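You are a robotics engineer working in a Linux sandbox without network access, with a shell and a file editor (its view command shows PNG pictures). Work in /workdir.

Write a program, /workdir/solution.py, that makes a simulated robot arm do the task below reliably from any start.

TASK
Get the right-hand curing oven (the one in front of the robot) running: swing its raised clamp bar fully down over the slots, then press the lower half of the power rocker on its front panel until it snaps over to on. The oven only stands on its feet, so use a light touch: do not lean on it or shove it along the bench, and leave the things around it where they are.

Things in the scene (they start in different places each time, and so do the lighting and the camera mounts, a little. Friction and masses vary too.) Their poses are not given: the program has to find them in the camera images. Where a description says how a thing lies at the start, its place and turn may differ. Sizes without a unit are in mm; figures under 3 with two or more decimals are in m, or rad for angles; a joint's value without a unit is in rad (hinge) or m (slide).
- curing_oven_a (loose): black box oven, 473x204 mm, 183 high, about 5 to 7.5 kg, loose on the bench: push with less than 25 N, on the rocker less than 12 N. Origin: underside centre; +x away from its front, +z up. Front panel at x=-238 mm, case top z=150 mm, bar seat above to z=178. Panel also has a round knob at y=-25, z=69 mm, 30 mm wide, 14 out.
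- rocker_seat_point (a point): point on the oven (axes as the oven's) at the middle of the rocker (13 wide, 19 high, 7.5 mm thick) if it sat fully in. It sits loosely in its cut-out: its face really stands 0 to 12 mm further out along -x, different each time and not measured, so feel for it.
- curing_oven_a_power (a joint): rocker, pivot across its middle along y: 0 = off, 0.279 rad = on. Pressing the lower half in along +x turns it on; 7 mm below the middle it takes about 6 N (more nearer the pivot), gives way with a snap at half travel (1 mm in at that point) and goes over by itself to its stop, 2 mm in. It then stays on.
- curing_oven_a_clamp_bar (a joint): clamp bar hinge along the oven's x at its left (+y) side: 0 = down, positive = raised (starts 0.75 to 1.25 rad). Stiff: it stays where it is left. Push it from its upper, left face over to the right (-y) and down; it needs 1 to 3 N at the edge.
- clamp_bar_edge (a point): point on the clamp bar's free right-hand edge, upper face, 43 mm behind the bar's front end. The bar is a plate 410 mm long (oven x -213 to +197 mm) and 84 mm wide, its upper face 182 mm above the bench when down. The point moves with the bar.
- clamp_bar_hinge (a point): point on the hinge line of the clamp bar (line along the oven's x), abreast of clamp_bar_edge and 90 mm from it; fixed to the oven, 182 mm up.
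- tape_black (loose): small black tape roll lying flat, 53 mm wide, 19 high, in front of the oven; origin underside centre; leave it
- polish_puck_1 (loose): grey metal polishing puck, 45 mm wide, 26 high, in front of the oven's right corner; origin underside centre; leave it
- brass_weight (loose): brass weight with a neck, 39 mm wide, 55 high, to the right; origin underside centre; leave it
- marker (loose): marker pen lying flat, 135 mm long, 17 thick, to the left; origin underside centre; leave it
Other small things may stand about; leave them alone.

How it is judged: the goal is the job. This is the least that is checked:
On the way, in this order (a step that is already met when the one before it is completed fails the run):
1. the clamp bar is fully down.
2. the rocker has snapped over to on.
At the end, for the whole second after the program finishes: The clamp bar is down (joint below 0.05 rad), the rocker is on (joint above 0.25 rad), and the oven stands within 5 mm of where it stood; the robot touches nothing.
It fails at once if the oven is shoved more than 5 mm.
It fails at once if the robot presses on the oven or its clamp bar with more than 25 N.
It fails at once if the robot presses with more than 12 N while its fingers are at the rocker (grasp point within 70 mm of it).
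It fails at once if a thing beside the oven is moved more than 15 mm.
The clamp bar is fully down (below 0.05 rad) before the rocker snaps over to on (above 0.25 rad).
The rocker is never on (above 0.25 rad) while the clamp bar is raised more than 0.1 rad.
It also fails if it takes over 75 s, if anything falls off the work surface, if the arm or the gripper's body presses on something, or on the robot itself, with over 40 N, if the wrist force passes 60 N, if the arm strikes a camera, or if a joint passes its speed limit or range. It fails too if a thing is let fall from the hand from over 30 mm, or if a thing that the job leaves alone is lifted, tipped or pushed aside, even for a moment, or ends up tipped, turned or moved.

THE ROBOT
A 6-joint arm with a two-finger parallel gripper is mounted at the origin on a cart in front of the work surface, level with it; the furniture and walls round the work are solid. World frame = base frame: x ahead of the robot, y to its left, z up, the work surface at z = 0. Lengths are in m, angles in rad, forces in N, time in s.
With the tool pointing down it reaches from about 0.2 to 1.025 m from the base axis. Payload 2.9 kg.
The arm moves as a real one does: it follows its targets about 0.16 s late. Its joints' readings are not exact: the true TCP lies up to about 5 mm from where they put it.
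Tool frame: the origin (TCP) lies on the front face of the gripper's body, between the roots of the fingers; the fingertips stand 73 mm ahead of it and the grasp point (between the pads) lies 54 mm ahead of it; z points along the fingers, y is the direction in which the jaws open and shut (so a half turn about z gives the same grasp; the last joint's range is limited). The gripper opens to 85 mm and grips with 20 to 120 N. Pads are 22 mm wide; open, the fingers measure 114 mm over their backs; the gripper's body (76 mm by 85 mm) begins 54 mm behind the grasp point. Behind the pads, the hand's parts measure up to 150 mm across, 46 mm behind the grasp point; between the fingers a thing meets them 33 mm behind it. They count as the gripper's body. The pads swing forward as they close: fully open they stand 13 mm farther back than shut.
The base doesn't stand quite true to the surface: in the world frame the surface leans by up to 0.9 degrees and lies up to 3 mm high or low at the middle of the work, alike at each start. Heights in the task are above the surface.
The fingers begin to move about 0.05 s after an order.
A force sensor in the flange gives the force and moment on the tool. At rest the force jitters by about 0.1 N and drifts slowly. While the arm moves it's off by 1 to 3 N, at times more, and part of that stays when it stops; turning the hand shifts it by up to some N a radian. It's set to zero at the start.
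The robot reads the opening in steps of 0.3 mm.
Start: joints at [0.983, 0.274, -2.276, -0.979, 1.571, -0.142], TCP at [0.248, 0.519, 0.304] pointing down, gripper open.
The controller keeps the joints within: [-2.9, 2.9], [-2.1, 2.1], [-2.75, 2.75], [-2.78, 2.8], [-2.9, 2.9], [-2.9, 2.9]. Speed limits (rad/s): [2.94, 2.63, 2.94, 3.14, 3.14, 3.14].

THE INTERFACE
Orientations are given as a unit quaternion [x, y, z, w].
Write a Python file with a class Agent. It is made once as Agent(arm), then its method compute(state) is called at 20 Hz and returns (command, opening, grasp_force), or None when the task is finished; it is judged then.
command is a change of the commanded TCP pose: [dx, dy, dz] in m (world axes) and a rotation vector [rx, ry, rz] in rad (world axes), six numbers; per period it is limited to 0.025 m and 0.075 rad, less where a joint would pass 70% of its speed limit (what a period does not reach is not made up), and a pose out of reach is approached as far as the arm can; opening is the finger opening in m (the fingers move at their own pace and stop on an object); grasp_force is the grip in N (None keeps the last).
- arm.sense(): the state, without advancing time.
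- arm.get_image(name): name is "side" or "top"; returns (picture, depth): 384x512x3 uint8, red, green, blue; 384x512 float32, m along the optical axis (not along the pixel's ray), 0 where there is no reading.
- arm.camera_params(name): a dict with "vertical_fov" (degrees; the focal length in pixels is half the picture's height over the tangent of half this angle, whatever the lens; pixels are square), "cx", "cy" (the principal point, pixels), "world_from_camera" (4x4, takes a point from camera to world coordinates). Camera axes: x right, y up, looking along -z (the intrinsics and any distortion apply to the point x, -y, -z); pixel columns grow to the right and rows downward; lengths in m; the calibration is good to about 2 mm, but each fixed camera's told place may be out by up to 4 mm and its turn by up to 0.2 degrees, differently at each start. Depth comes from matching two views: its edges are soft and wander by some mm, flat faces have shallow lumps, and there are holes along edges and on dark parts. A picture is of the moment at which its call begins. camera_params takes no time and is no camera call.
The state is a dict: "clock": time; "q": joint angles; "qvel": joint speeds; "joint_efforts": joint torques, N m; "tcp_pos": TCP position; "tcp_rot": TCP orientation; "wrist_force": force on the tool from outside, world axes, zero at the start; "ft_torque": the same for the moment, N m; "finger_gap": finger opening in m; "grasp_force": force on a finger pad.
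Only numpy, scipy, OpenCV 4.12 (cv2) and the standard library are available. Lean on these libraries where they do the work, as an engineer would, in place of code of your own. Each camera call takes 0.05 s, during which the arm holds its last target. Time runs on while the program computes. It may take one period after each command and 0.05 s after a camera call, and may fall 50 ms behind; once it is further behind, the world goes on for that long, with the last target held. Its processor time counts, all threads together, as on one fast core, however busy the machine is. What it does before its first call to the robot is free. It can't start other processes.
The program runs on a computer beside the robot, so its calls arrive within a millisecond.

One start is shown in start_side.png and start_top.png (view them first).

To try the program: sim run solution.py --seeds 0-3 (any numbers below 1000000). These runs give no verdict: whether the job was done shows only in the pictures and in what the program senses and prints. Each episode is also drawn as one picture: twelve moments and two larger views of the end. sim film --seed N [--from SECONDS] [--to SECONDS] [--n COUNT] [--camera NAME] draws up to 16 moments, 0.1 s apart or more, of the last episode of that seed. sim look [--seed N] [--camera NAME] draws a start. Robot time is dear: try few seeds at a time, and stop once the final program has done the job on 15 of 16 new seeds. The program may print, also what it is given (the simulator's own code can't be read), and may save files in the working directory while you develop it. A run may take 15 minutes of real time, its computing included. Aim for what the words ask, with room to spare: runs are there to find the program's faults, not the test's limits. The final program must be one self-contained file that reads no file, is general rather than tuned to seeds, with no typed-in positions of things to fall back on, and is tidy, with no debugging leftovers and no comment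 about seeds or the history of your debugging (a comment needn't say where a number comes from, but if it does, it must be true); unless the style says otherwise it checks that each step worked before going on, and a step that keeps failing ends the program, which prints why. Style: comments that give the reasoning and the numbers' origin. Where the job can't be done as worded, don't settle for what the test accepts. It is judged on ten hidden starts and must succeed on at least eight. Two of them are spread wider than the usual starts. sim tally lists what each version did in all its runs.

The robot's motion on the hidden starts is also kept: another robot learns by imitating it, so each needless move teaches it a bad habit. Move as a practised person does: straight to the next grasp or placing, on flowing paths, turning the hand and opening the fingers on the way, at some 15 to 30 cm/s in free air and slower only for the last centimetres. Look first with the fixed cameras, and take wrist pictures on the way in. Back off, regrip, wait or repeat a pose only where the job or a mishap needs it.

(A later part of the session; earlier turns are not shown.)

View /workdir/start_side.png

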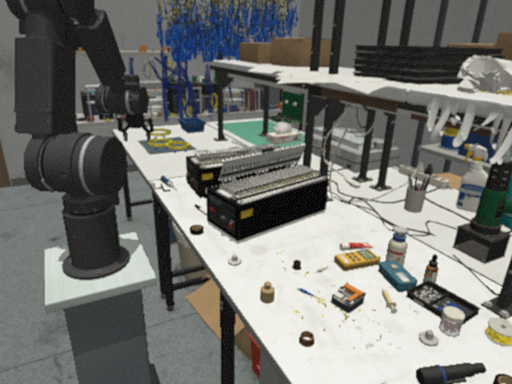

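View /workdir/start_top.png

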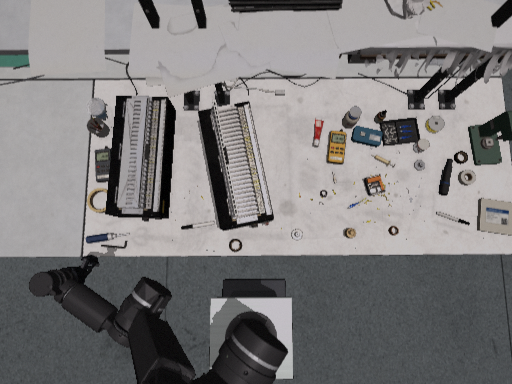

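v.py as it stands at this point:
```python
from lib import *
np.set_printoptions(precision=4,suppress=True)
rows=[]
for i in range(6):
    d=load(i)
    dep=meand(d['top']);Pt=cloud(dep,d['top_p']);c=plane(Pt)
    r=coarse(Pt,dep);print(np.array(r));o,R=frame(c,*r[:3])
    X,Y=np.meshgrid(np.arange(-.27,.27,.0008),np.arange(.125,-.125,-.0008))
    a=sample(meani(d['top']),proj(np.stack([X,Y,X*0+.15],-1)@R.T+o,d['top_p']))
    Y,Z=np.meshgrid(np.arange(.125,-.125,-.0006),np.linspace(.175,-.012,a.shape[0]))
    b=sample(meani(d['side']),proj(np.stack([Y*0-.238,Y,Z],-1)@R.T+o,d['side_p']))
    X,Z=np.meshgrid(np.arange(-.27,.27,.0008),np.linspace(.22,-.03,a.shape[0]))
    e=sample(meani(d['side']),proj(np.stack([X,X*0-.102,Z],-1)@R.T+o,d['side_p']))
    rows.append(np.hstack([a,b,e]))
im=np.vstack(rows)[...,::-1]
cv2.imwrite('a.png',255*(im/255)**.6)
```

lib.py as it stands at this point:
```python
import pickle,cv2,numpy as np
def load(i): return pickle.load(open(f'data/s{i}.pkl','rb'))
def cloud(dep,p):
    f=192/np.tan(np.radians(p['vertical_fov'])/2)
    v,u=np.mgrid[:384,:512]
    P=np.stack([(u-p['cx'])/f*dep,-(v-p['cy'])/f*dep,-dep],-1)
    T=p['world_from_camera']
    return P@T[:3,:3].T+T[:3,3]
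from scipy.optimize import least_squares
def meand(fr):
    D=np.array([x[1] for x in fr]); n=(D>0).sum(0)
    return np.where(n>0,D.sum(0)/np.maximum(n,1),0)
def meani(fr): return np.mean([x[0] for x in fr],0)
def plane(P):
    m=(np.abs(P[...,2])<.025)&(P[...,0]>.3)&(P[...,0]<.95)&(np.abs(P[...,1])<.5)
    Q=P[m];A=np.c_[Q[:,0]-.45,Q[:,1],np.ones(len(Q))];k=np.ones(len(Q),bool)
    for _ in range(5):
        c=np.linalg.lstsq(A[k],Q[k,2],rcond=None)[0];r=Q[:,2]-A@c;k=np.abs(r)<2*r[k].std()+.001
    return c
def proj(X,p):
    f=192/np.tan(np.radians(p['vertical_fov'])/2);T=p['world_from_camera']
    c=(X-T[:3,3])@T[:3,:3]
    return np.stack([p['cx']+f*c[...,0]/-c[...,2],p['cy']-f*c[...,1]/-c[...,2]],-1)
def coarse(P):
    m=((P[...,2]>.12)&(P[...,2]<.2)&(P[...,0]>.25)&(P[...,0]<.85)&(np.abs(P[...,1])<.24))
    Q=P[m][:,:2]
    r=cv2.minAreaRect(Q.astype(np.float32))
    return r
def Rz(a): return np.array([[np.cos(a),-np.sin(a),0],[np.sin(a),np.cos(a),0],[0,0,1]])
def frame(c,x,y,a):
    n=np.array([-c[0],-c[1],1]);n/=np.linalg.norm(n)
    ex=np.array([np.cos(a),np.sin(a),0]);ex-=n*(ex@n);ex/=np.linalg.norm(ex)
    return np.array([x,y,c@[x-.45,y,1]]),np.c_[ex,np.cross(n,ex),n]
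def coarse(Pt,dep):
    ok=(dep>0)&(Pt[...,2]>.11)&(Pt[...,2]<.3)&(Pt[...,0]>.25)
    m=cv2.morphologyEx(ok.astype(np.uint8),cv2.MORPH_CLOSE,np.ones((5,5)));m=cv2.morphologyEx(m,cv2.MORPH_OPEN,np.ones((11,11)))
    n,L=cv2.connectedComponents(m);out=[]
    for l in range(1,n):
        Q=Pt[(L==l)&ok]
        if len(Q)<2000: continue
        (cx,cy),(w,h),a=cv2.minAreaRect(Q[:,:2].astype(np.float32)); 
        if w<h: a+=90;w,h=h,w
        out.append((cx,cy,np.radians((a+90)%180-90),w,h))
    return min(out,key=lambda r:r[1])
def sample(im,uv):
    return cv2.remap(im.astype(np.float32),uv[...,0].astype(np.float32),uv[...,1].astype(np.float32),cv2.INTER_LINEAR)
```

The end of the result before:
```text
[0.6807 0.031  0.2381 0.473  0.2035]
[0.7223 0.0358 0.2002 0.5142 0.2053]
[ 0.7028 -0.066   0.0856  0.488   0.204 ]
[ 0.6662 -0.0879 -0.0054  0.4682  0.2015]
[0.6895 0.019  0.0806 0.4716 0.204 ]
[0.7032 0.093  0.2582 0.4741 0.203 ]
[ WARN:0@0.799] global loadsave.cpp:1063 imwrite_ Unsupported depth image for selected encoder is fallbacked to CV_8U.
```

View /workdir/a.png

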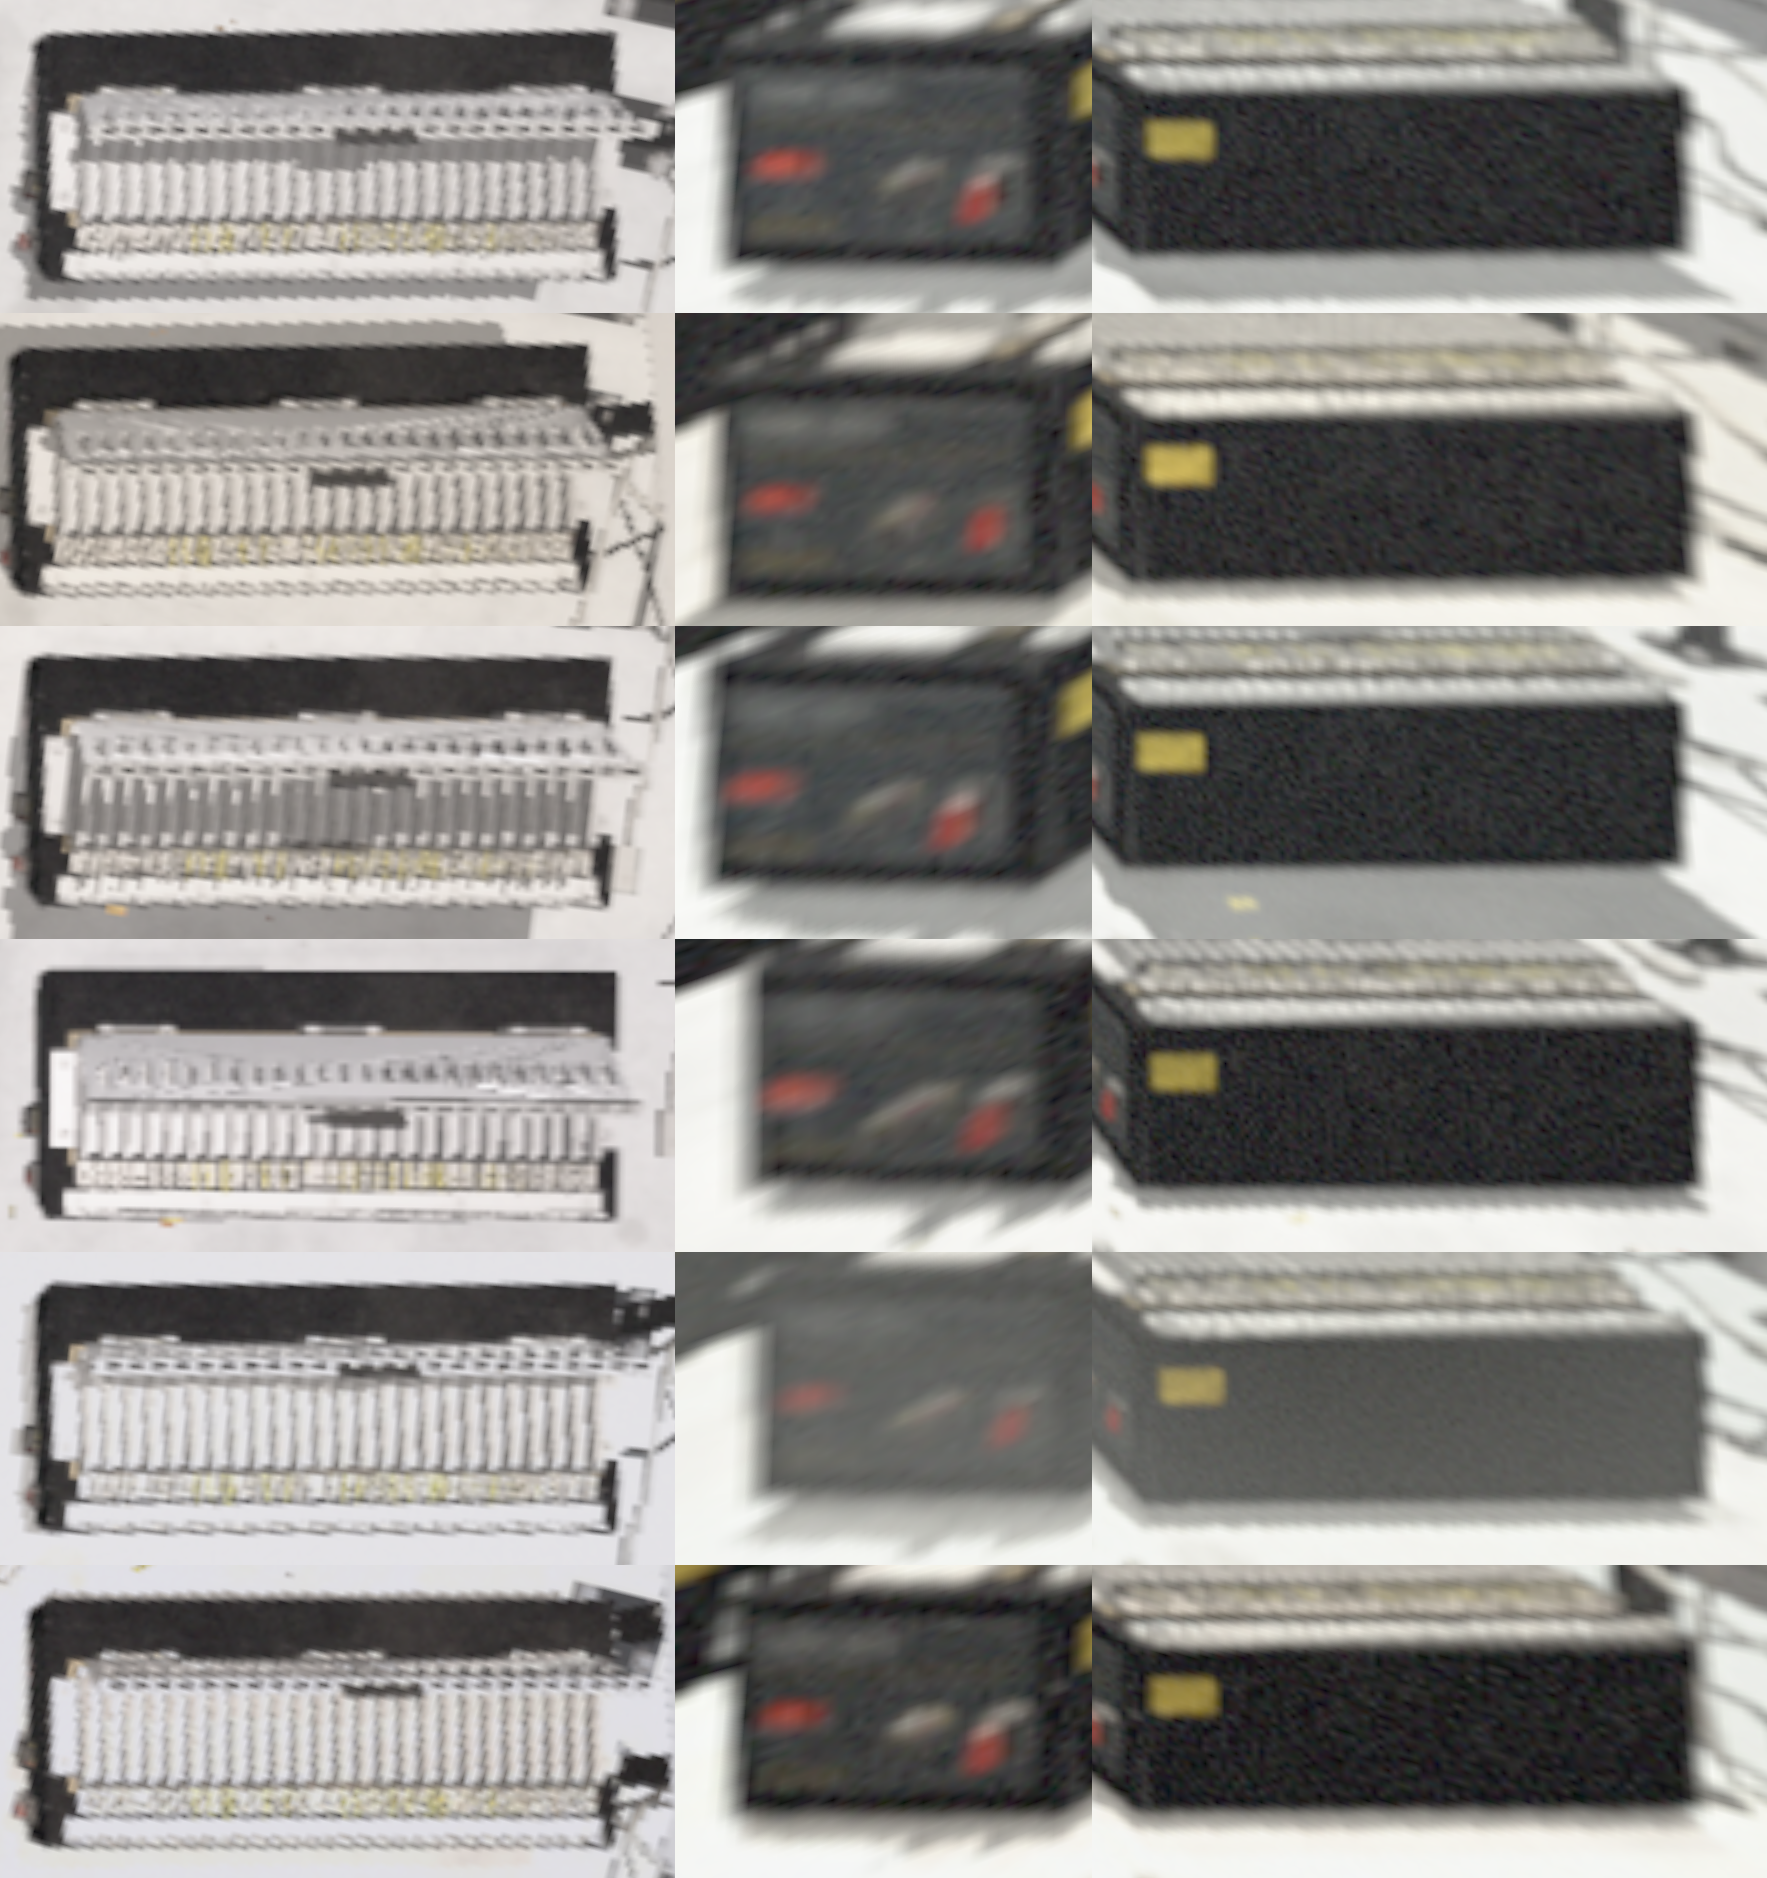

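```bash
cd /workdir; cat >> lib.py <<'E'
from scipy.ndimage import gaussian_filter1d
def edge_points(gray,p,o,R,a,b,inside,n,reach=4.):
    """sub-pixel dark->bright crossings along model edge a-b"""
    A,B,I=proj(np.array([a,b,inside])@R.T+o,p)
    t=(B-A)/np.linalg.norm(B-A);nn=np.array([t[1],-t[0]])
    if nn@(I-A)>0: nn=-nn
    s=np.arange(-reach-2,reach+2.01,.25)
    u=(np.arange(n*8)+.5)/(n*8)
    base=A+u[:,None]*(B-A)
    prof=sample(gray,base[:,None]+s[None,:,None]*nn).reshape(n,8,-1).mean(1)
    base=base.reshape(n,8,2).mean(1)
    out=[]
    for q,b0 in zip(prof,base):
        g=np.gradient(gaussian_filter1d(np.log(q+25),2))
        k=8+np.argmax(g[8:-8])
        lo,hi=q[k-6],q[k+6]
        if hi-lo<25: continue
        w=q[k-6:k+7]; pos=np.interp((lo+hi)/2,np.maximum.accumulate(w),s[k-6:k+7])
        out.append(b0+pos*nn)
    return np.array(out).reshape(-1,2),nn
def line_res(pts,nn,a,b,o,R,p):
    A,B=proj(np.array([a,b])@R.T+o,p);t=(B-A)/np.linalg.norm(B-A);m=np.array([t[1],-t[0]]);m*=np.sign(m@nn)
    return (pts-A)@m
def coarse2(Pt,dep,c):
    cx,cy,a,w,h=coarse(Pt,dep)
    s=-w/2+.240
    return cx+s*np.cos(a),cy+s*np.sin(a),a
E
cat > v.py <<'E'
from lib import *
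import glob
np.set_printoptions(precision=4,suppress=True,linewidth=200)
C=np.array([-.0085,-.0045,0.0005])
def edges(m):
    wl,wr,zb,xr,zt=m
    return {'top':[((-.21,wl,.15),(.15,wl,.15),12),((-.238,.085,zb),(-.238,0,zb),4),((xr,.09,.15),(xr,.06,.15),2)],
     'side':[((-.238,.085,zb),(-.238,-.085,zb),6),((-.22,wr,zb),(.2,wr,zb),12),((-.238,wl,.02),(-.238,wl,.10),3),((xr,wr,.02),(xr,wr,.11),3),((-.2,wr,zt),(.19,wr,zt),10)]}
m0=np.array([.1,-.1,.008,.221,.15])
D=[]
for i in range(6):
    d=load(i)
    dep=meand(d['top']);Pt=cloud(dep,d['top_p']);c=plane(Pt)
    x=np.array(coarse2(Pt,dep,c));o,R=frame(C,*x)
    E={}
    for n in ('top','side'):
        g=meani(d[n]).mean(2)
        E[n]=[edge_points(g,d[n+'_p'],o,R,a,b,(0,0,.075) if n=='side' else (0,0,.15),k) for a,b,k in edges(m0)[n]]
    D.append((d,x,E))
def pp(p,e):
    from scipy.spatial.transform import Rotation as Ro
    T=p['world_from_camera'].copy();T[:3,3]+=e[:3];T[:3,:3]=Ro.from_rotvec(e[3:]).as_matrix()@T[:3,:3]
    return dict(p,world_from_camera=T)
def res(v,show=False):
    m=v[:5];r=[]
    for i,(d,x,E) in enumerate(D):
        w=v[5+15*i:20+15*i];o,R=frame(C,*(x+w[:3]))
        for n,e in (('top',w[3:9]),('side',w[9:15])):
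            p=pp(d[n+'_p'],e)
            rr=[line_res(pts,nn,a,b,o,R,p) for (pts,nn),(a,b,k) in zip(E[n],edges(m)[n])]
            r+=[z/.2 for z in rr]
            if show: print(i,n,[(len(z),round(z.mean(),2),round(z.std(),2)) for z in rr if len(z)].__repr__().replace('np.float64',''),e*1000)
            r.append(e/np.r_[[.002]*3,[.0015]*3])
    r.append([(m[0]+m[1])/.0001])
    return np.concatenate(r)
s=least_squares(res,np.r_[m0,np.zeros(15*len(D))],loss='soft_l1',x_scale=.001)
res(s.x,True);print(s.x[:5]);m=s.x[:5]
for i,(d,x,E) in enumerate(D):
    w=s.x[5+15*i:20+15*i];o,R=frame(C,*(x+w[:3]));print(i,x+w[:3],w[:3])
    rays=[]
    for n,e in (('top',w[3:9]),('side',w[9:15])):
        p=pp(d[n+'_p'],e);im=meani(d[n]);red=im[...,0]-im[...,1:].mean(-1)
        u,v=proj(R@[-.246,-.07,.055]+o,p).round().astype(int);k=6
        W=red[v-k:v+k+1,u-k:u+k+1];W=W-np.median(W);mx=W.max();W=np.clip(W-.3*mx,0,None)
        vv,uu=np.mgrid[v-k:v+k+1,u-k:u+k+1];uc,vc=(W*uu).sum()/W.sum(),(W*vv).sum()/W.sum()
        f=192/np.tan(np.radians(p['vertical_fov'])/2);T=p['world_from_camera']
        dr=R.T@T[:3,:3]@[(uc-p['cx'])/f,-(vc-p['cy'])/f,-1];oo=R.T@(T[:3,3]-o)
        X=oo+dr*((.055-oo[2])/dr[2] if n=='top' else (-.07-oo[1])/dr[1])
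        print('    ',n,X*1000,round(mx))
E
python3 v.py
```

```text
0 top [(12, (-0.01), (0.05)), (4, (0.09), (0.11)), (2, (0.11), (0.0))] [ 1.054   3.1197 -2.6781  1.9382 -0.6605  1.0624]
0 side [(6, (-0.1), (0.03)), (12, (-0.03), (0.07)), (3, (0.08), (0.06)), (3, (-0.13), (0.16)), (10, (-0.09), (0.1))] [-1.0587 -3.1307  1.5406 -0.8084 -1.3956 -0.7051]
1 top [(12, (0.0), (0.03)), (4, (0.01), (0.08)), (2, (-0.01), (0.02))] [ 2.1746 -0.395   0.34   -0.2438 -2.3176  0.2171]
1 side [(6, (-0.08), (0.05)), (12, (0.01), (0.07)), (3, (0.1), (0.06)), (3, (-0.03), (0.17)), (10, (-0.06), (0.17))] [-2.1583  0.3978  0.2654 -0.3089  0.4037  0.9153]
2 top [(12, (-0.01), (0.05)), (4, (0.1), (0.17)), (2, (0.1), (0.04))] [ 0.121   1.6999 -2.0636  1.2398  0.0995  1.3032]
2 side [(6, (-0.01), (0.04)), (12, (-0.03), (0.03)), (3, (0.02), (0.13)), (3, (0.01), (0.09)), (10, (-0.04), (0.08))] [-0.1376 -1.7198 -0.5177 -2.7074  3.0489 -1.8413]
3 top [(12, (-0.0), (0.04)), (4, (0.07), (0.02)), (2, (0.13), (0.01))] [ 1.8089  1.9254 -3.8496  1.3638 -1.1448  0.5564]
3 side [(6, (-0.05), (0.09)), (12, (-0.0), (0.06)), (3, (0.0), (0.07)), (3, (-0.06), (0.02)), (10, (-0.04), (0.15))] [-1.8349 -1.9403  0.5635 -0.6837  0.2804  0.0107]
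4 top [(12, (0.0), (0.05)), (4, (0.0), (0.01))] [ 0.2246 -0.3619 -0.0216 -0.2545 -0.2573  0.8904]
4 side [(6, (0.01), (0.07)), (12, (0.17), (0.09)), (3, (-0.12), (0.03)), (3, (-0.17), (0.11)), (10, (0.34), (0.2))] [-0.2365  0.3555 -1.8122  0.8089  4.5787 -0.603 ]
5 top [(12, (-0.0), (0.06)), (4, (0.0), (0.05))] [ 0.0975  0.8232  0.0977  0.6549 -0.1462  0.6247]
5 side [(6, (-0.01), (0.06)), (12, (0.03), (0.1)), (3, (-0.0), (0.09)), (3, (-0.04), (0.1)), (10, (0.05), (0.38))] [-0.1098 -0.8315 -2.4365 -2.2919  2.4647 -0.7347]
[ 0.099  -0.099   0.0103  0.2156  0.1443]
0 [0.6884 0.0394 0.2433] [0.0043 0.0075 0.0053]
     top [-251.4692  -73.6769   55.    ] 36
     side [-252.2382  -70.       59.9409] 81
1 [0.7169 0.0336 0.2101] [0.0114 0.0011 0.0099]
     top [-247.5232  -75.09     55.    ] 25
     side [-246.9535  -70.       60.1424] 77
2 [ 0.7031 -0.0603  0.0866] [0.0043 0.0061 0.001 ]
     top [-249.1766  -74.541    55.    ] 30
     side [-250.7115  -70.       59.6833] 74
3 [ 0.674  -0.0826 -0.0082] [ 0.0019  0.0054 -0.0028]
     top [-246.4615  -74.8305   55.    ] 26
     side [-248.2187  -70.       60.0633] 65
4 [0.6974 0.0197 0.0823] [0.0037 0.0004 0.0017]
     top [-246.1905  -72.5579   55.    ] 29
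     side [-245.4932  -70.       61.2367] 48
5 [0.7103 0.0971 0.2624] [0.0043 0.0034 0.0042]
     top [-250.4956  -74.0768   55.    ] 55
     side [-252.3906  -70.       59.6724] 74
```

```bash
cd /workdir; cat >> v.py <<'E'
rows=[]
for i,(d,x,E) in enumerate(D):
    w=s.x[5+15*i:20+15*i];o,R=frame(C,*(x+w[:3]))
    im=np.full((500,630,3),255,np.uint8)
    for n,e,col in (('top',w[3:9],(255,0,0)),('side',w[9:15],(0,0,255))):
        P=cloud(meand(d[n]),pp(d[n+'_p'],e));q=((P-o)@R).reshape(-1,3)
        q=q[(np.abs(q[:,0]+.02)<.17)&(np.abs(q[:,1])<.104)&(q[:,2]<.29)&(q[:,2]>.13)]
        im[(490-(q[:,2]-.13)*3000).astype(int),(315-q[:,1]*3000).astype(int)]=col
        k=q[q[:,2]>.215];k=k[k[:,1]<.06]
        print(i,n,np.percentile(np.arctan2(k[:,2]-.182,.052-k[:,1]),[25,50,75]),np.percentile(np.hypot(k[:,2]-.182,.052-k[:,1]),95))
    for z in (.15,.178,.182): cv2.line(im,(0,int(490-(z-.13)*3000)),(630,int(490-(z-.13)*3000)),(0,160,0))
    cv2.circle(im,(315-156,490-156),270,(0,160,0));cv2.circle(im,(315-156,490-156),4,(0,0,0))
    X,Y=np.meshgrid(np.arange(-.26,0,1/2423.08),np.linspace(.104,-.104,500))
    a=sample(meani(d['top']),proj(np.stack([X,Y,X*0+.182],-1)@R.T+o,pp(d['top_p'],w[3:9])))[:,:630,::-1].astype(np.uint8).copy()
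    cv2.line(a,(0,125),(630,125),(0,0,255))
    rows.append(np.vstack([im,a]))
cv2.imwrite('a.png',np.vstack([np.hstack(rows[:3]),np.hstack(rows[3:])]))
E
python3 v.py | tail -12
```

View /workdir/a.png

```text
0 top [1.1312 1.1826 1.2159] 0.0877270512396789
0 side [1.044  1.0924 1.1873] 0.0899103026081847
1 top [0.9083 0.966  0.9973] 0.0949695081172263
1 side [0.7984 0.8282 0.9022] 0.09092607472563992
2 top [0.9525 1.0249 1.0726] 0.089293405254371
2 side [0.9908 1.0249 1.1032] 0.09043555517495061
3 top [0.7122 0.7798 0.8129] 0.089546411363675
3 side [0.7025 0.741  0.8117] 0.09104471618248074
4 top [1.2138 1.26   1.2939] 0.08273855670979577
4 side [1.1909 1.2468 1.3446] 0.08582097861311672
5 top [1.1699 1.2286 1.2689] 0.08613158955805372
5 side [1.0425 1.0979 1.187 ] 0.09102732043255496
```

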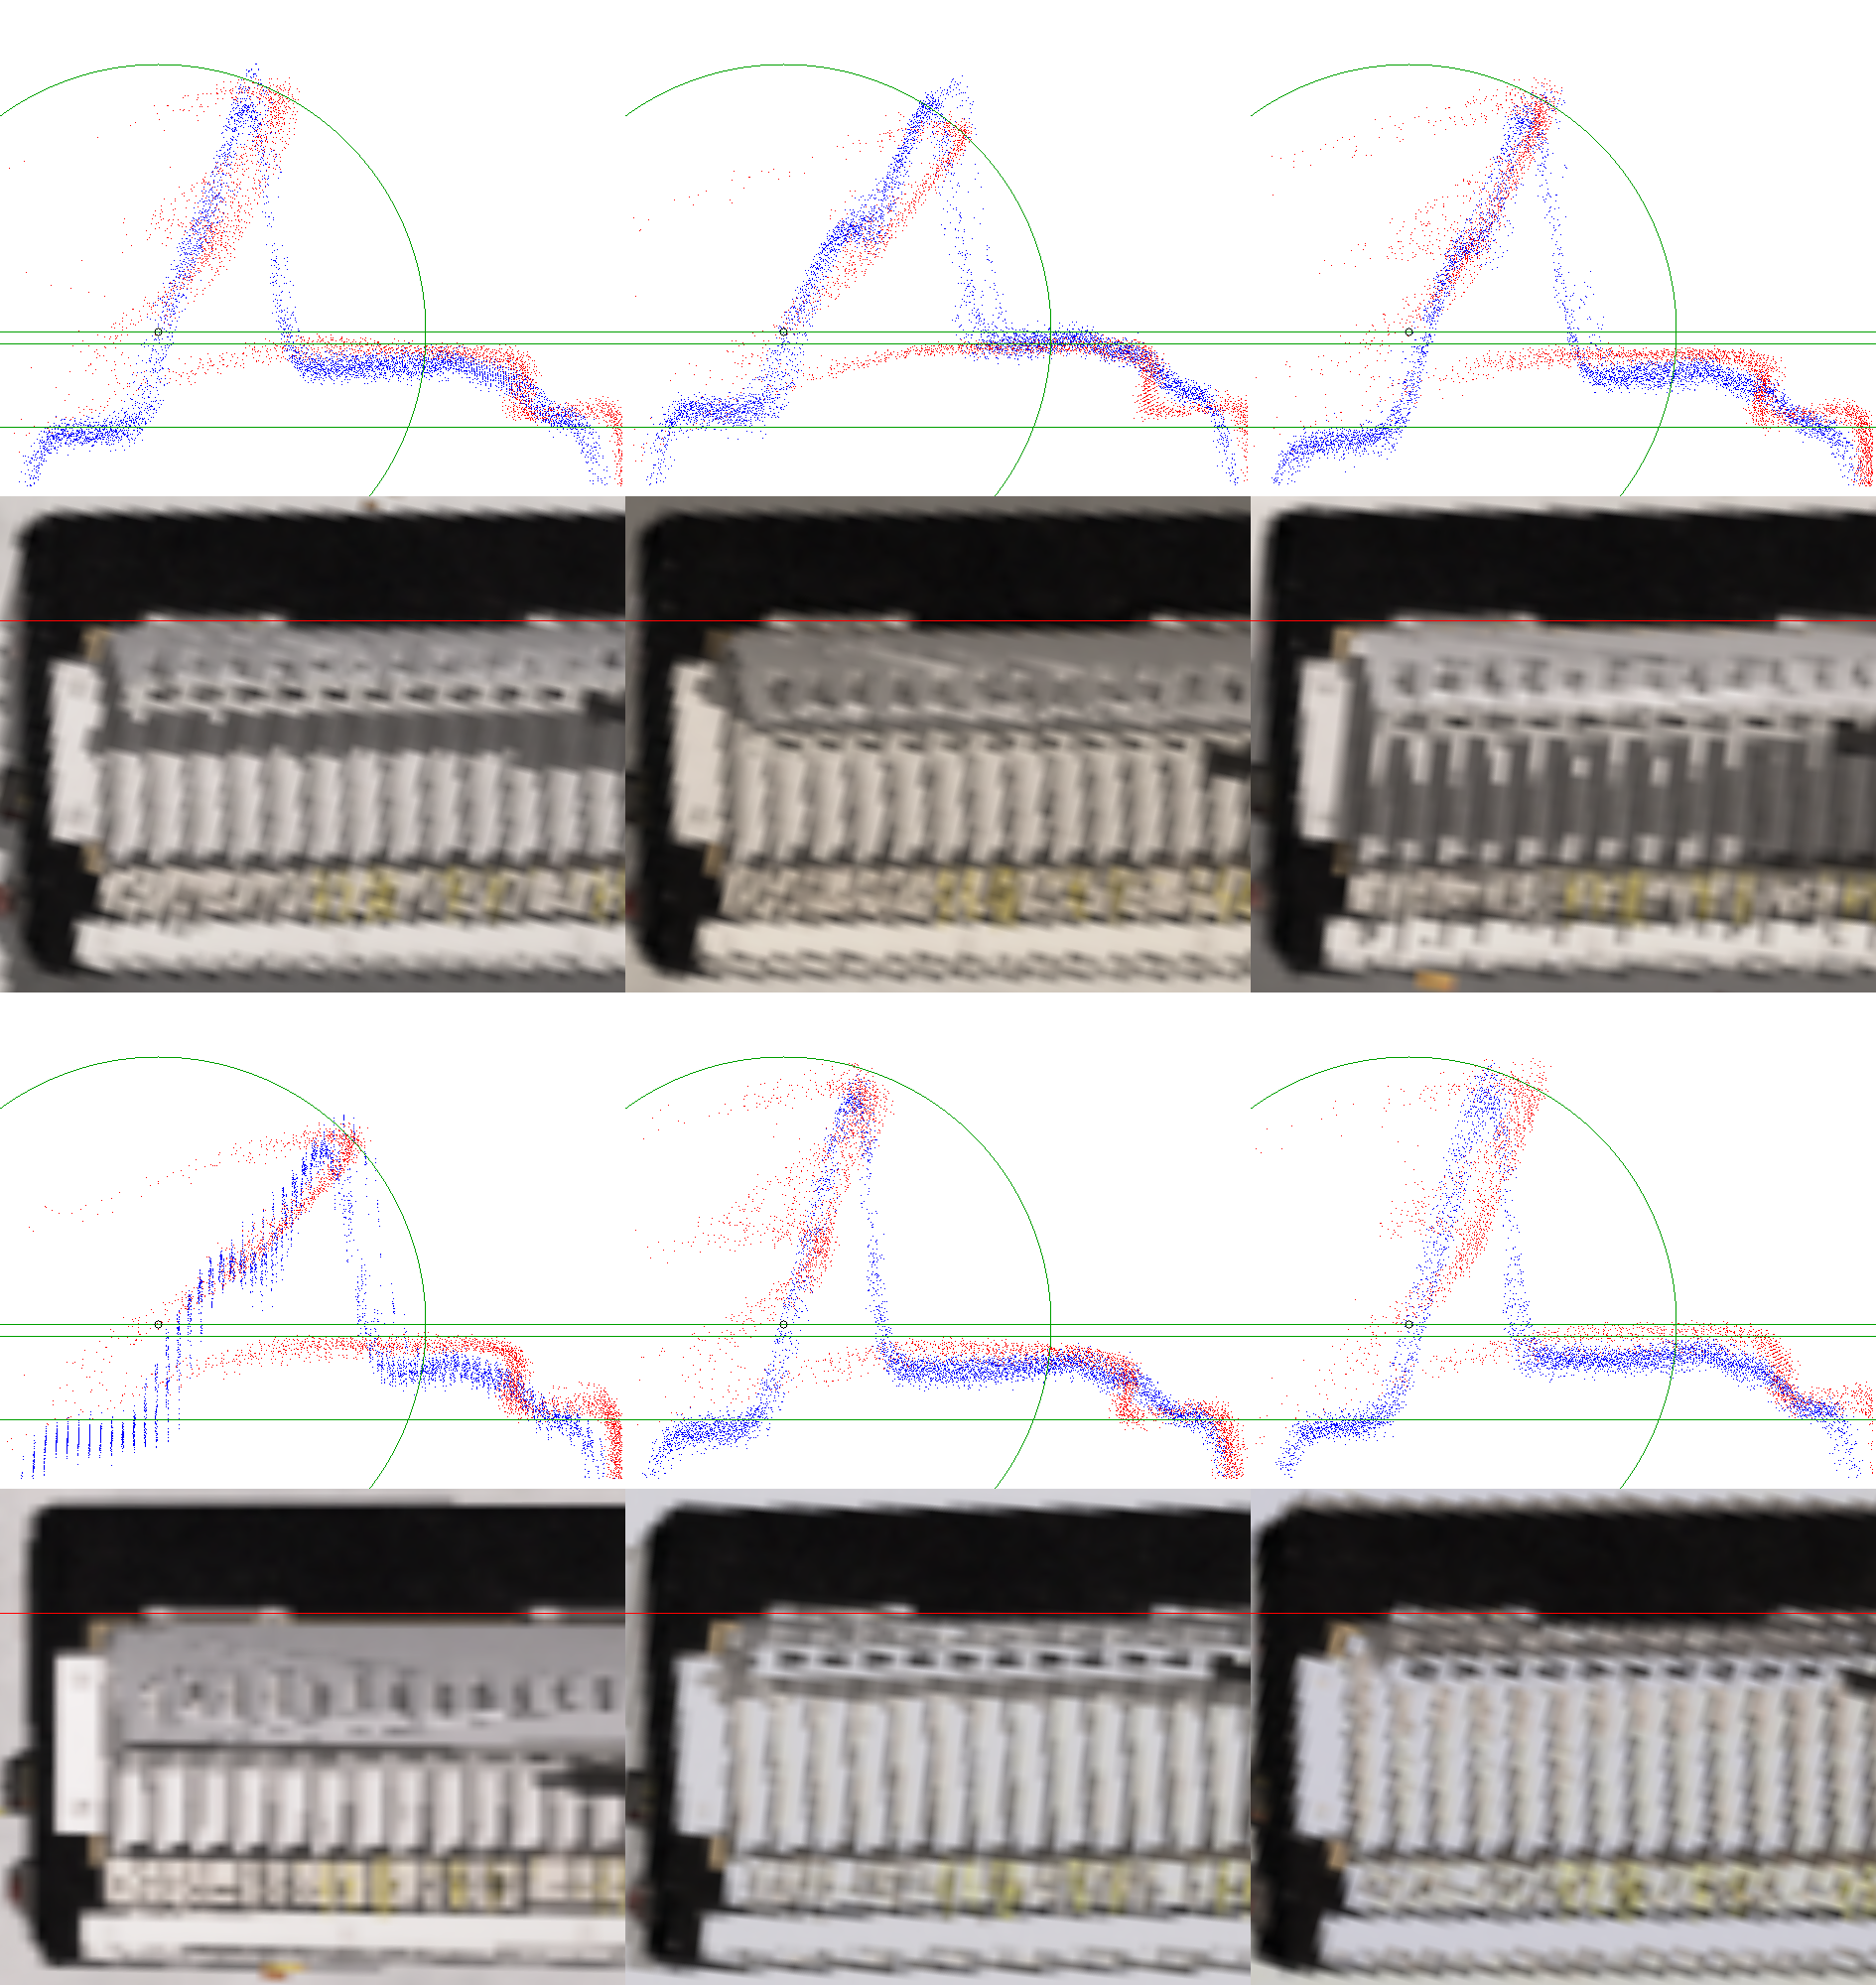

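```bash
cd /workdir; cat > core.py <<'E'
import cv2
import numpy as np
from scipy.interpolate import BPoly
from scipy.ndimage import gaussian_filter1d
from scipy.optimize import least_squares
from scipy.spatial.transform import Rotation

DT = 0.05
PANEL_X = -0.238
CASE_TOP = 0.150
BAR_TOP = 0.182
HALF_WIDTH = 0.099
REAR_X = 0.216
SKIRT_Z = 0.010
SIDE_TOP = 0.144
HINGE_Y = 0.051
ROCKER_Y = -0.074

OUTLINE = {
    "top": [((-0.210, HALF_WIDTH, CASE_TOP), (0.150, HALF_WIDTH, CASE_TOP), 12),
            ((PANEL_X, 0.085, SKIRT_Z), (PANEL_X, 0.0, SKIRT_Z), 4)],
    "side": [((PANEL_X, 0.085, SKIRT_Z), (PANEL_X, -0.085, SKIRT_Z), 6),
             ((-0.220, -HALF_WIDTH, SKIRT_Z), (0.200, -HALF_WIDTH, SKIRT_Z), 12),
             ((PANEL_X, HALF_WIDTH, 0.020), (PANEL_X, HALF_WIDTH, 0.100), 3),
             ((REAR_X, -HALF_WIDTH, 0.020), (REAR_X, -HALF_WIDTH, 0.110), 3),
             ((-0.200, -HALF_WIDTH, SIDE_TOP), (0.190, -HALF_WIDTH, SIDE_TOP), 10)],
}


class Failure(Exception):
    """A step could not be done; the message says why."""


class Frame:
    def __init__(self, origin, axes):
        self.origin, self.axes = np.asarray(origin, float), axes

    def to_world(self, p):
        return np.asarray(p) @ self.axes.T + self.origin

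    def to_local(self, p):
        return (np.asarray(p) - self.origin) @ self.axes

    def nudged(self, shift, turn):
        return Frame(self.origin + shift, Rotation.from_rotvec(turn).as_matrix() @ self.axes)


class View:
    def __init__(self, arm, name, count):
        shots = [arm.get_image(name) for _ in range(count)]
        self.colour = np.mean([s[0] for s in shots], axis=0, dtype=np.float32)
        depths = np.array([s[1] for s in shots])
        self.depth = depths.sum(0) / np.maximum((depths > 0).sum(0), 1)
        params = arm.camera_params(name)
        self.focal = len(self.depth) / 2 / np.tan(np.radians(params["vertical_fov"]) / 2)
        self.centre = np.array([params["cx"], params["cy"]])
        told = np.asarray(params["world_from_camera"])
        self.pose = Frame(told[:3, 3], told[:3, :3])

    def project(self, points, pose=None):
        p = (pose or self.pose).to_local(points)
        return self.centre + self.focal * p[..., :2] * [1, -1] / -p[..., 2:]

    def rays(self, pixels):
        xy = (pixels - self.centre) * [1, -1] / self.focal
        return np.concatenate([xy, -np.ones_like(xy[..., :1])], axis=-1) @ self.pose.axes.T

    def cloud(self):
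        rows, cols = np.indices(self.depth.shape)
        points = self.pose.origin + self.rays(np.dstack([cols, rows])) * self.depth[..., None]
        points[self.depth == 0] = np.nan
        return points


def fit_bench(cloud):
    x, y, z = cloud.reshape(-1, 3)[::5].T
    near = (np.abs(z) < 0.025) & (x > 0.2) & (x < 1.0) & (np.abs(y) < 0.6)
    basis, z = np.c_[x, y, np.ones_like(x)][near], z[near]
    keep = np.ones(len(z), bool)
    for _ in range(4):
        plane = np.linalg.lstsq(basis[keep], z[keep], rcond=None)[0]
        error = z - basis @ plane
        keep = np.abs(error) < 2.5 * error[keep].std()
    return plane


def find_oven(cloud, plane):
    tall = (cloud[..., 2] > 0.11) & (cloud[..., 2] < 0.30) & (cloud[..., 0] > 0.2)
    mask = cv2.morphologyEx(tall.astype(np.uint8), cv2.MORPH_CLOSE, np.ones((5, 5)))
    mask = cv2.morphologyEx(mask, cv2.MORPH_OPEN, np.ones((11, 11)))
    count, labels = cv2.connectedComponents(mask)
    found = []
    for label in range(1, count):
        xy = cloud[(labels == label) & tall][:, :2]
        if len(xy) < 2000:
            continue
        centre, (length, width), yaw = cv2.minAreaRect(xy.astype(np.float32))
        if length < width:
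            length, width, yaw = width, length, yaw + 90
        yaw = np.radians((yaw + 90) % 180 - 90)
        if 0.40 < length < 0.60 and 0.17 < width < 0.26:
            ahead = np.array([np.cos(yaw), np.sin(yaw)])
            found.append((centre + (-length / 2 - PANEL_X + 0.005) * ahead, ahead))
    if not found:
        raise Failure("no oven in the top view")
    xy, ahead = min(found, key=lambda oven: oven[0][1])
    up = np.r_[-plane[:2], 1] / np.linalg.norm(np.r_[plane[:2], 1])
    left = np.cross(up, np.r_[ahead, 0])
    left /= np.linalg.norm(left)
    return Frame(np.r_[xy, plane @ np.r_[xy, 1]], np.c_[np.cross(left, up), left, up])


def trace_edge(view, oven, start, end, pieces):
    a, b, inside = view.project(oven.to_world([start, end, (0, 0, CASE_TOP / 2)]))
    normal = np.array([b[1] - a[1], a[0] - b[0]]) / np.linalg.norm(b - a)
    normal *= -np.sign(normal @ (inside - a))
    across = np.arange(-7, 7.01, 0.25)
    along = a + np.linspace(0, 1, pieces * 8)[:, None] * (b - a)
    grid = (along[:, None] + across[:, None] * normal).astype(np.float32)
    grey = cv2.remap(view.colour, grid, None, cv2.INTER_LINEAR).mean(2)
    points = []
    for profile, middle in zip(grey.reshape(pieces, 8, -1).mean(1), along.reshape(pieces, 8, 2).mean(1)):
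        slope = gaussian_filter1d(np.log(profile + 25), 2, order=1)
        k = 6 + np.argmax(slope[6:-6])
        step = np.maximum.accumulate(profile[k - 6:k + 7])
        if step[-1] - step[0] > 25:
            points.append(middle + normal * np.interp((step[0] + step[-1]) / 2, step, across[k - 6:k + 7]))
    return np.reshape(points, (-1, 2))


def refine_oven(views, oven):
    traced = {name: [(start, end, trace_edge(view, oven, start, end, pieces))
                     for start, end, pieces in OUTLINE[name]] for name, view in views.items()}
    prior = np.r_[0.05, 0.05, 0.003, 0.2, np.tile([0.002] * 3 + [0.0015] * 3, len(views))]

    def unpack(v):
        v = v * prior
        cameras = {name: views[name].pose.nudged(e[:3], e[3:]) for name, e in zip(views, v[4:].reshape(-1, 6))}
        return oven.nudged(v[:3], v[3] * oven.axes[:, 2]), cameras

    def misfit(v):
        pose, cameras = unpack(v)
        out = []
        for name, edges in traced.items():
            for start, end, points in edges:
                a, b = views[name].project(pose.to_world([start, end]), cameras[name])
                out.append((points - a) @ [b[1] - a[1], a[0] - b[0]] / np.linalg.norm(b - a))
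        return np.concatenate(out)

    fit = least_squares(lambda v: np.r_[misfit(v) / 0.2, v], np.zeros(len(prior)),
                        loss="soft_l1", f_scale=2.0, ftol=1e-4, max_nfev=25)
    wanted = sum(pieces for name in views for *_, pieces in OUTLINE[name])
    share = np.sum(np.abs(misfit(fit.x)) < 0.7) / wanted
    return (*unpack(fit.x), share)


def bar_angle(view, oven):
    x, y, z = oven.to_local(view.cloud().reshape(-1, 3)).T
    raised = (np.abs(x) < 0.17) & (np.abs(y - 0.015) < 0.06) & (z > BAR_TOP + 0.03) & (z < BAR_TOP + 0.11)
    if raised.sum() < 100:
        return 0.0
    return np.median(np.arctan2(z[raised] - BAR_TOP, HINGE_Y - y[raised]))


def find_rocker(view, oven):
    y, z = np.meshgrid(np.arange(-0.095, -0.030, 0.001), np.arange(0.025, 0.100, 0.001))
    patch = view.project(oven.to_world(np.dstack([np.full_like(y, PANEL_X), y, z])))
    (u0, v0), (u1, v1) = patch.min((0, 1)).astype(int) - 1, patch.max((0, 1)).astype(int) + 2
    window = view.colour[v0:v1, u0:u1]
    red = window[..., 0] - window[..., 1]
    red = red - np.median(red)
    if red.max() < 15:
        raise Failure("no red rocker on the front panel")
    m = cv2.moments(np.clip(red - 0.3 * red.max(), 0, None))
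    ray = view.rays(np.array([u0 + m["m10"] / m["m00"], v0 + m["m01"] / m["m00"]])) @ oven.axes
    eye = oven.to_local(view.pose.origin)
    return eye + ray * (ROCKER_Y - eye[1]) / ray[1]


def survey(arm):
    top, side = View(arm, "top", 2), View(arm, "side", 3)
    cloud = top.cloud()
    oven = find_oven(cloud, fit_bench(cloud))
    oven, _, _ = refine_oven({"top": top}, oven)
    oven, cameras, share = refine_oven({"top": top, "side": side}, oven)
    top.pose, side.pose = cameras["top"], cameras["side"]
    return oven, bar_angle(top, oven), find_rocker(side, oven), share, top, side
E
cat > t.py <<'E'
from core import *
import pickle,time,glob,sys
np.set_printoptions(precision=4,suppress=True,linewidth=200)
class A:
    def __init__(s,d): s.d=d;s.k=0
    def get_image(s,n): s.k+=1;return s.d[n][s.k%len(s.d[n])]
    def camera_params(s,n): return s.d[n+'_p']
for i in range(6):
    d=pickle.load(open(f'data/s{i}.pkl','rb'));t=time.process_time()
    o,b,r,sh,*_=survey(A(d));print(o.origin,round(np.arctan2(o.axes[1,0],o.axes[0,0]),4),round(b,2),r,sh,time.process_time()-t)
E
OMP_NUM_THREADS=1 python3 t.py
cat > e1_tail.py <<'E'

import pickle,time
TILT=np.radians(30)
class Agent:
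    def __init__(s,arm):
        s.arm=arm;s.g=None;s.log=[];s.ims={};s.tag=''
    def compute(s,st):
        s.st=st
        if s.g is None: s.g=s.run()
        try:
            c=next(s.g)
        except StopIteration:
            pickle.dump(dict(log=s.log,ims=s.ims,oven=(s.oven.origin,s.oven.axes),rocker=s.rocker,p={n:s.arm.camera_params(n) for n in('top','side')},cams=s.cams),open('data/r_%d.pkl'%round(s.oven.origin[0]*1e4),'wb'))
            print('saved',round(s.oven.origin[0]*1e4));return None
        s.log.append((s.tag,s.st,s.cp.copy(),s.tip(),s.F()))
        return c,0.,40.
    def tip(s):
        R=Rotation.from_quat(s.st['tcp_rot']);return s.oven.to_local(s.st['tcp_pos']+R.apply([0,0,.073]))
    def F(s): return s.st['wrist_force']@s.oven.axes
    def go(s,p,R=None):
        R=R or s.cR
        t0=s.oven.to_world(s.cp)-s.cR.apply([0,0,.073]);t1=s.oven.to_world(p)-R.apply([0,0,.073])
        c=np.r_[t1-t0,(R*s.cR.inv()).as_rotvec()];s.cp=np.array(p,float);s.cR=R;return c
    def path(s,pts,T,R=None):
        B=BPoly(np.array([s.cp]+list(pts))[:,None],[0,1]);R0=s.cR;n=int(T/DT)
        for k in range(1,n+1):
            u=k/n;u=u**3*(10-15*u+6*u*u)
            yield s.go(B(u),Rotation.from_rotvec(u*(R*R0.inv()).as_rotvec())*R0 if R else None)
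    def wait(s,n):
        for _ in range(n): yield np.zeros(6)
    def snap(s,k):
        s.ims[k]=(s.st,{n:[s.arm.get_image(n) for _ in range(2)] for n in('top','side')})
    def run(s):
        s.oven,ang,s.rocker,sh,top,side=survey(s.arm);print(s.oven.origin,ang,s.rocker,sh,s.arm.sense()['clock'])
        s.cams={'top':(top.pose.origin,top.pose.axes),'side':(side.pose.origin,side.pose.axes)}
        s.cp=s.tip();s.cR=Rotation.from_quat(s.st['tcp_rot'])
        c,sn=np.cos(TILT),np.sin(TILT)
        R=Rotation.from_matrix(s.oven.axes@np.array([[c,0,sn],[0,-1,0],[sn,0,-c]]))
        low=np.array([-.011*c,-.008,-.011*sn]); front=np.array([.011*c,0,.011*sn])
        arc=lambda a:np.array([-.175,HINGE_Y-.068*np.cos(a),BAR_TOP+.068*np.sin(a)])-low
        a=ang+.35
        s.tag='fly';yield from s.path([arc(a)+[0,.12,.02],arc(a)],3.,R)
        yield from s.wait(8);s.snap('pre');F0=s.F();print('pre',s.tip()-s.cp,F0)
        s.tag='arc'
        while a>-.2:
            a-=DT*(.7 if a>.25 else .1);yield s.go(arc(a))
            if np.linalg.norm(s.F()-F0)>8: break
        s.tag='hold';yield from s.wait(8);print('down',a,s.tip()+low,s.F()-F0)
        s.snap('down')
        s.tag='fly2'
        dz=(s.tip()+low)[2]-BAR_TOP
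        p=np.array([s.rocker[0]-.015,ROCKER_Y,s.rocker[2]-.007+dz])-front
        yield from s.path([s.cp+[0,0,.04],[p[0]-.03,p[1],.24],[p[0]-.03,p[1],.15],p+[-.02,0,.0],p],2.5)
        yield from s.wait(8);s.snap('front');F0=s.F();print('front',s.tip()-s.cp,F0)
        s.tag='press';pk=0
        while s.cp[0]+front[0]<PANEL_X+.008:
            yield s.go(s.cp+[.003*DT,0,0]);f=np.linalg.norm(s.F()-F0);pk=max(pk,f)
            if f>8.5 or (pk>3 and f<pk-2.5): break
        s.tag='hold2';yield from s.wait(6)
        s.tag='back';yield from s.path([s.cp+[-.04,0,.02]],1.);yield from s.wait(5);s.snap('end')
E
cat core.py e1_tail.py > e1.py; sim run e1.py --seeds 0
```

```text
[ 0.6887  0.0395 -0.003 ] 0.2436 1.22 [-0.2557 -0.074   0.0621] 1.0 0.11567941899999995
[0.717  0.0341 0.0001] 0.2111 0.96 [-0.2505 -0.074   0.0627] 1.0 0.10545054499999995
[ 0.7043 -0.0591 -0.0007] 0.0864 1.05 [-0.2532 -0.074   0.062 ] 1.0 0.10010508600000001
[ 0.6746 -0.0823 -0.0042] -0.0085 0.85 [-0.2502 -0.074   0.0623] 1.0 0.09273492900000002
[ 0.6972  0.0192 -0.0006] 0.0837 1.27 [-0.248  -0.074   0.0629] 1.0 0.09160636099999997
[ 0.711   0.0978 -0.001 ] 0.2628 1.24 [-0.2558 -0.074   0.0617] 1.0 0.10064278799999993
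seed 0: stopped at 10.92 s: the force at the wrist passed 60 N (10.92 s, 0.07 s of it while the program computed)
  peaks (forces smoothed over 0.04 s; joint_speed as a share of its limit): {'wrist_N': 60.32, 'joint_speed': 0.42}
  printed:
    [ 0.68864062  0.03946735 -0.00311869] 1.2125897661137515 [-0.25563915 -0.074       0.06204476] 1.0 0.3167
    pre [0.00029665 0.00029363 0.00089479] [ 3.21688257 -4.63700161  3.76624707]
    down -0.06741023388624766 [-0.1745251  -0.0169253   0.17908071] [-8.30924755 -1.39214963 18.94000943]
seed 0 drawn, picture: /workdir/pics/film_7_0.png
1 run
```

View /workdir/pics/film_7_0.png

```bash
cd /workdir; sim film --seed 0 --from 9.6 --to 10.92 --n 6 --camera side
```

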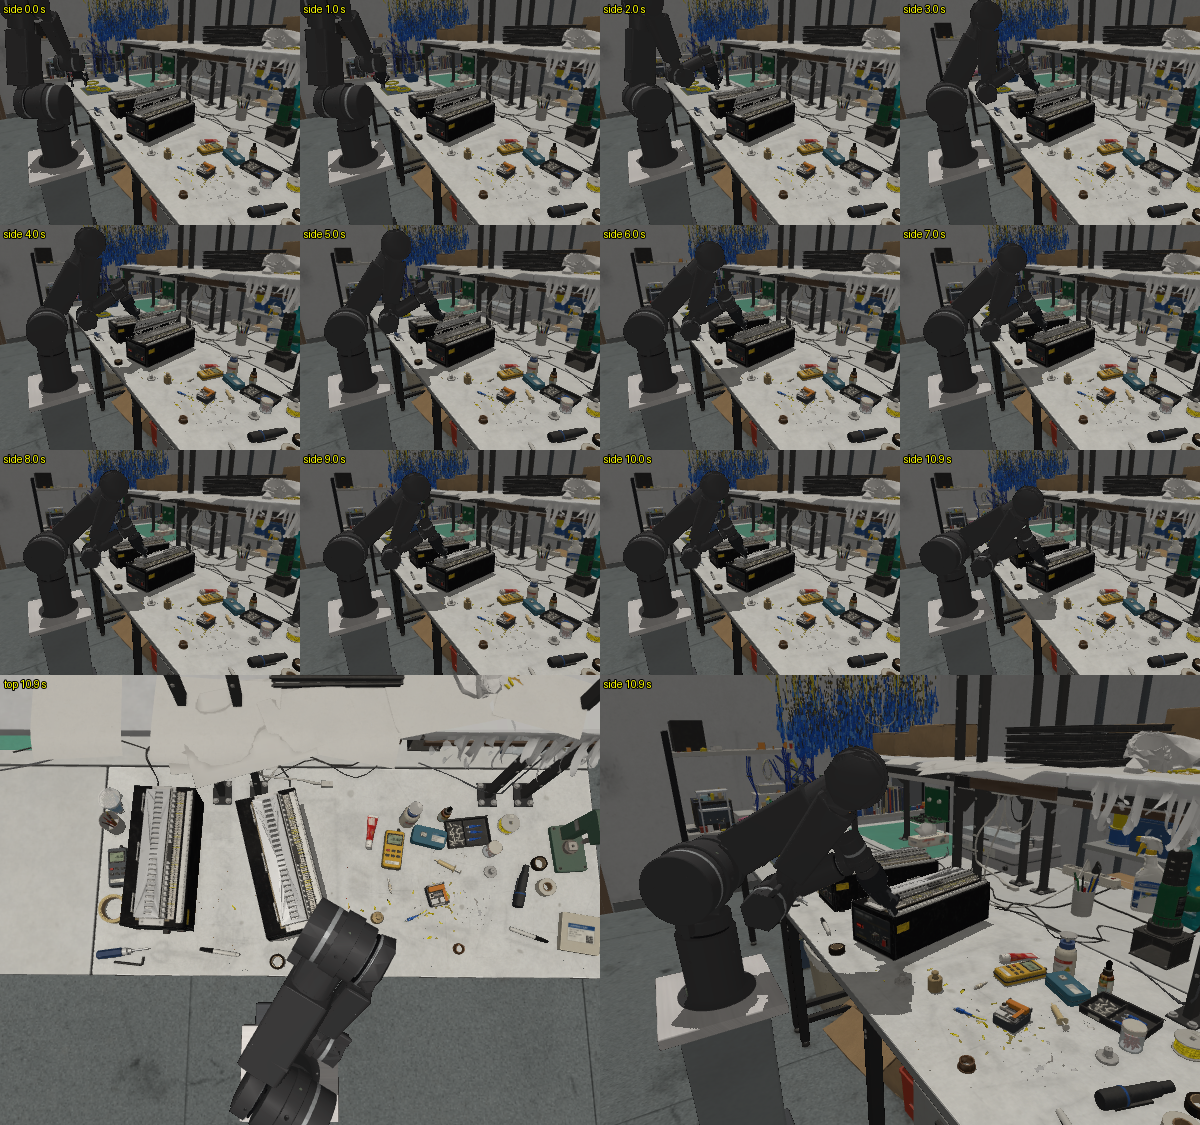

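```text
picture: /workdir/pics/part_0_0.png
```

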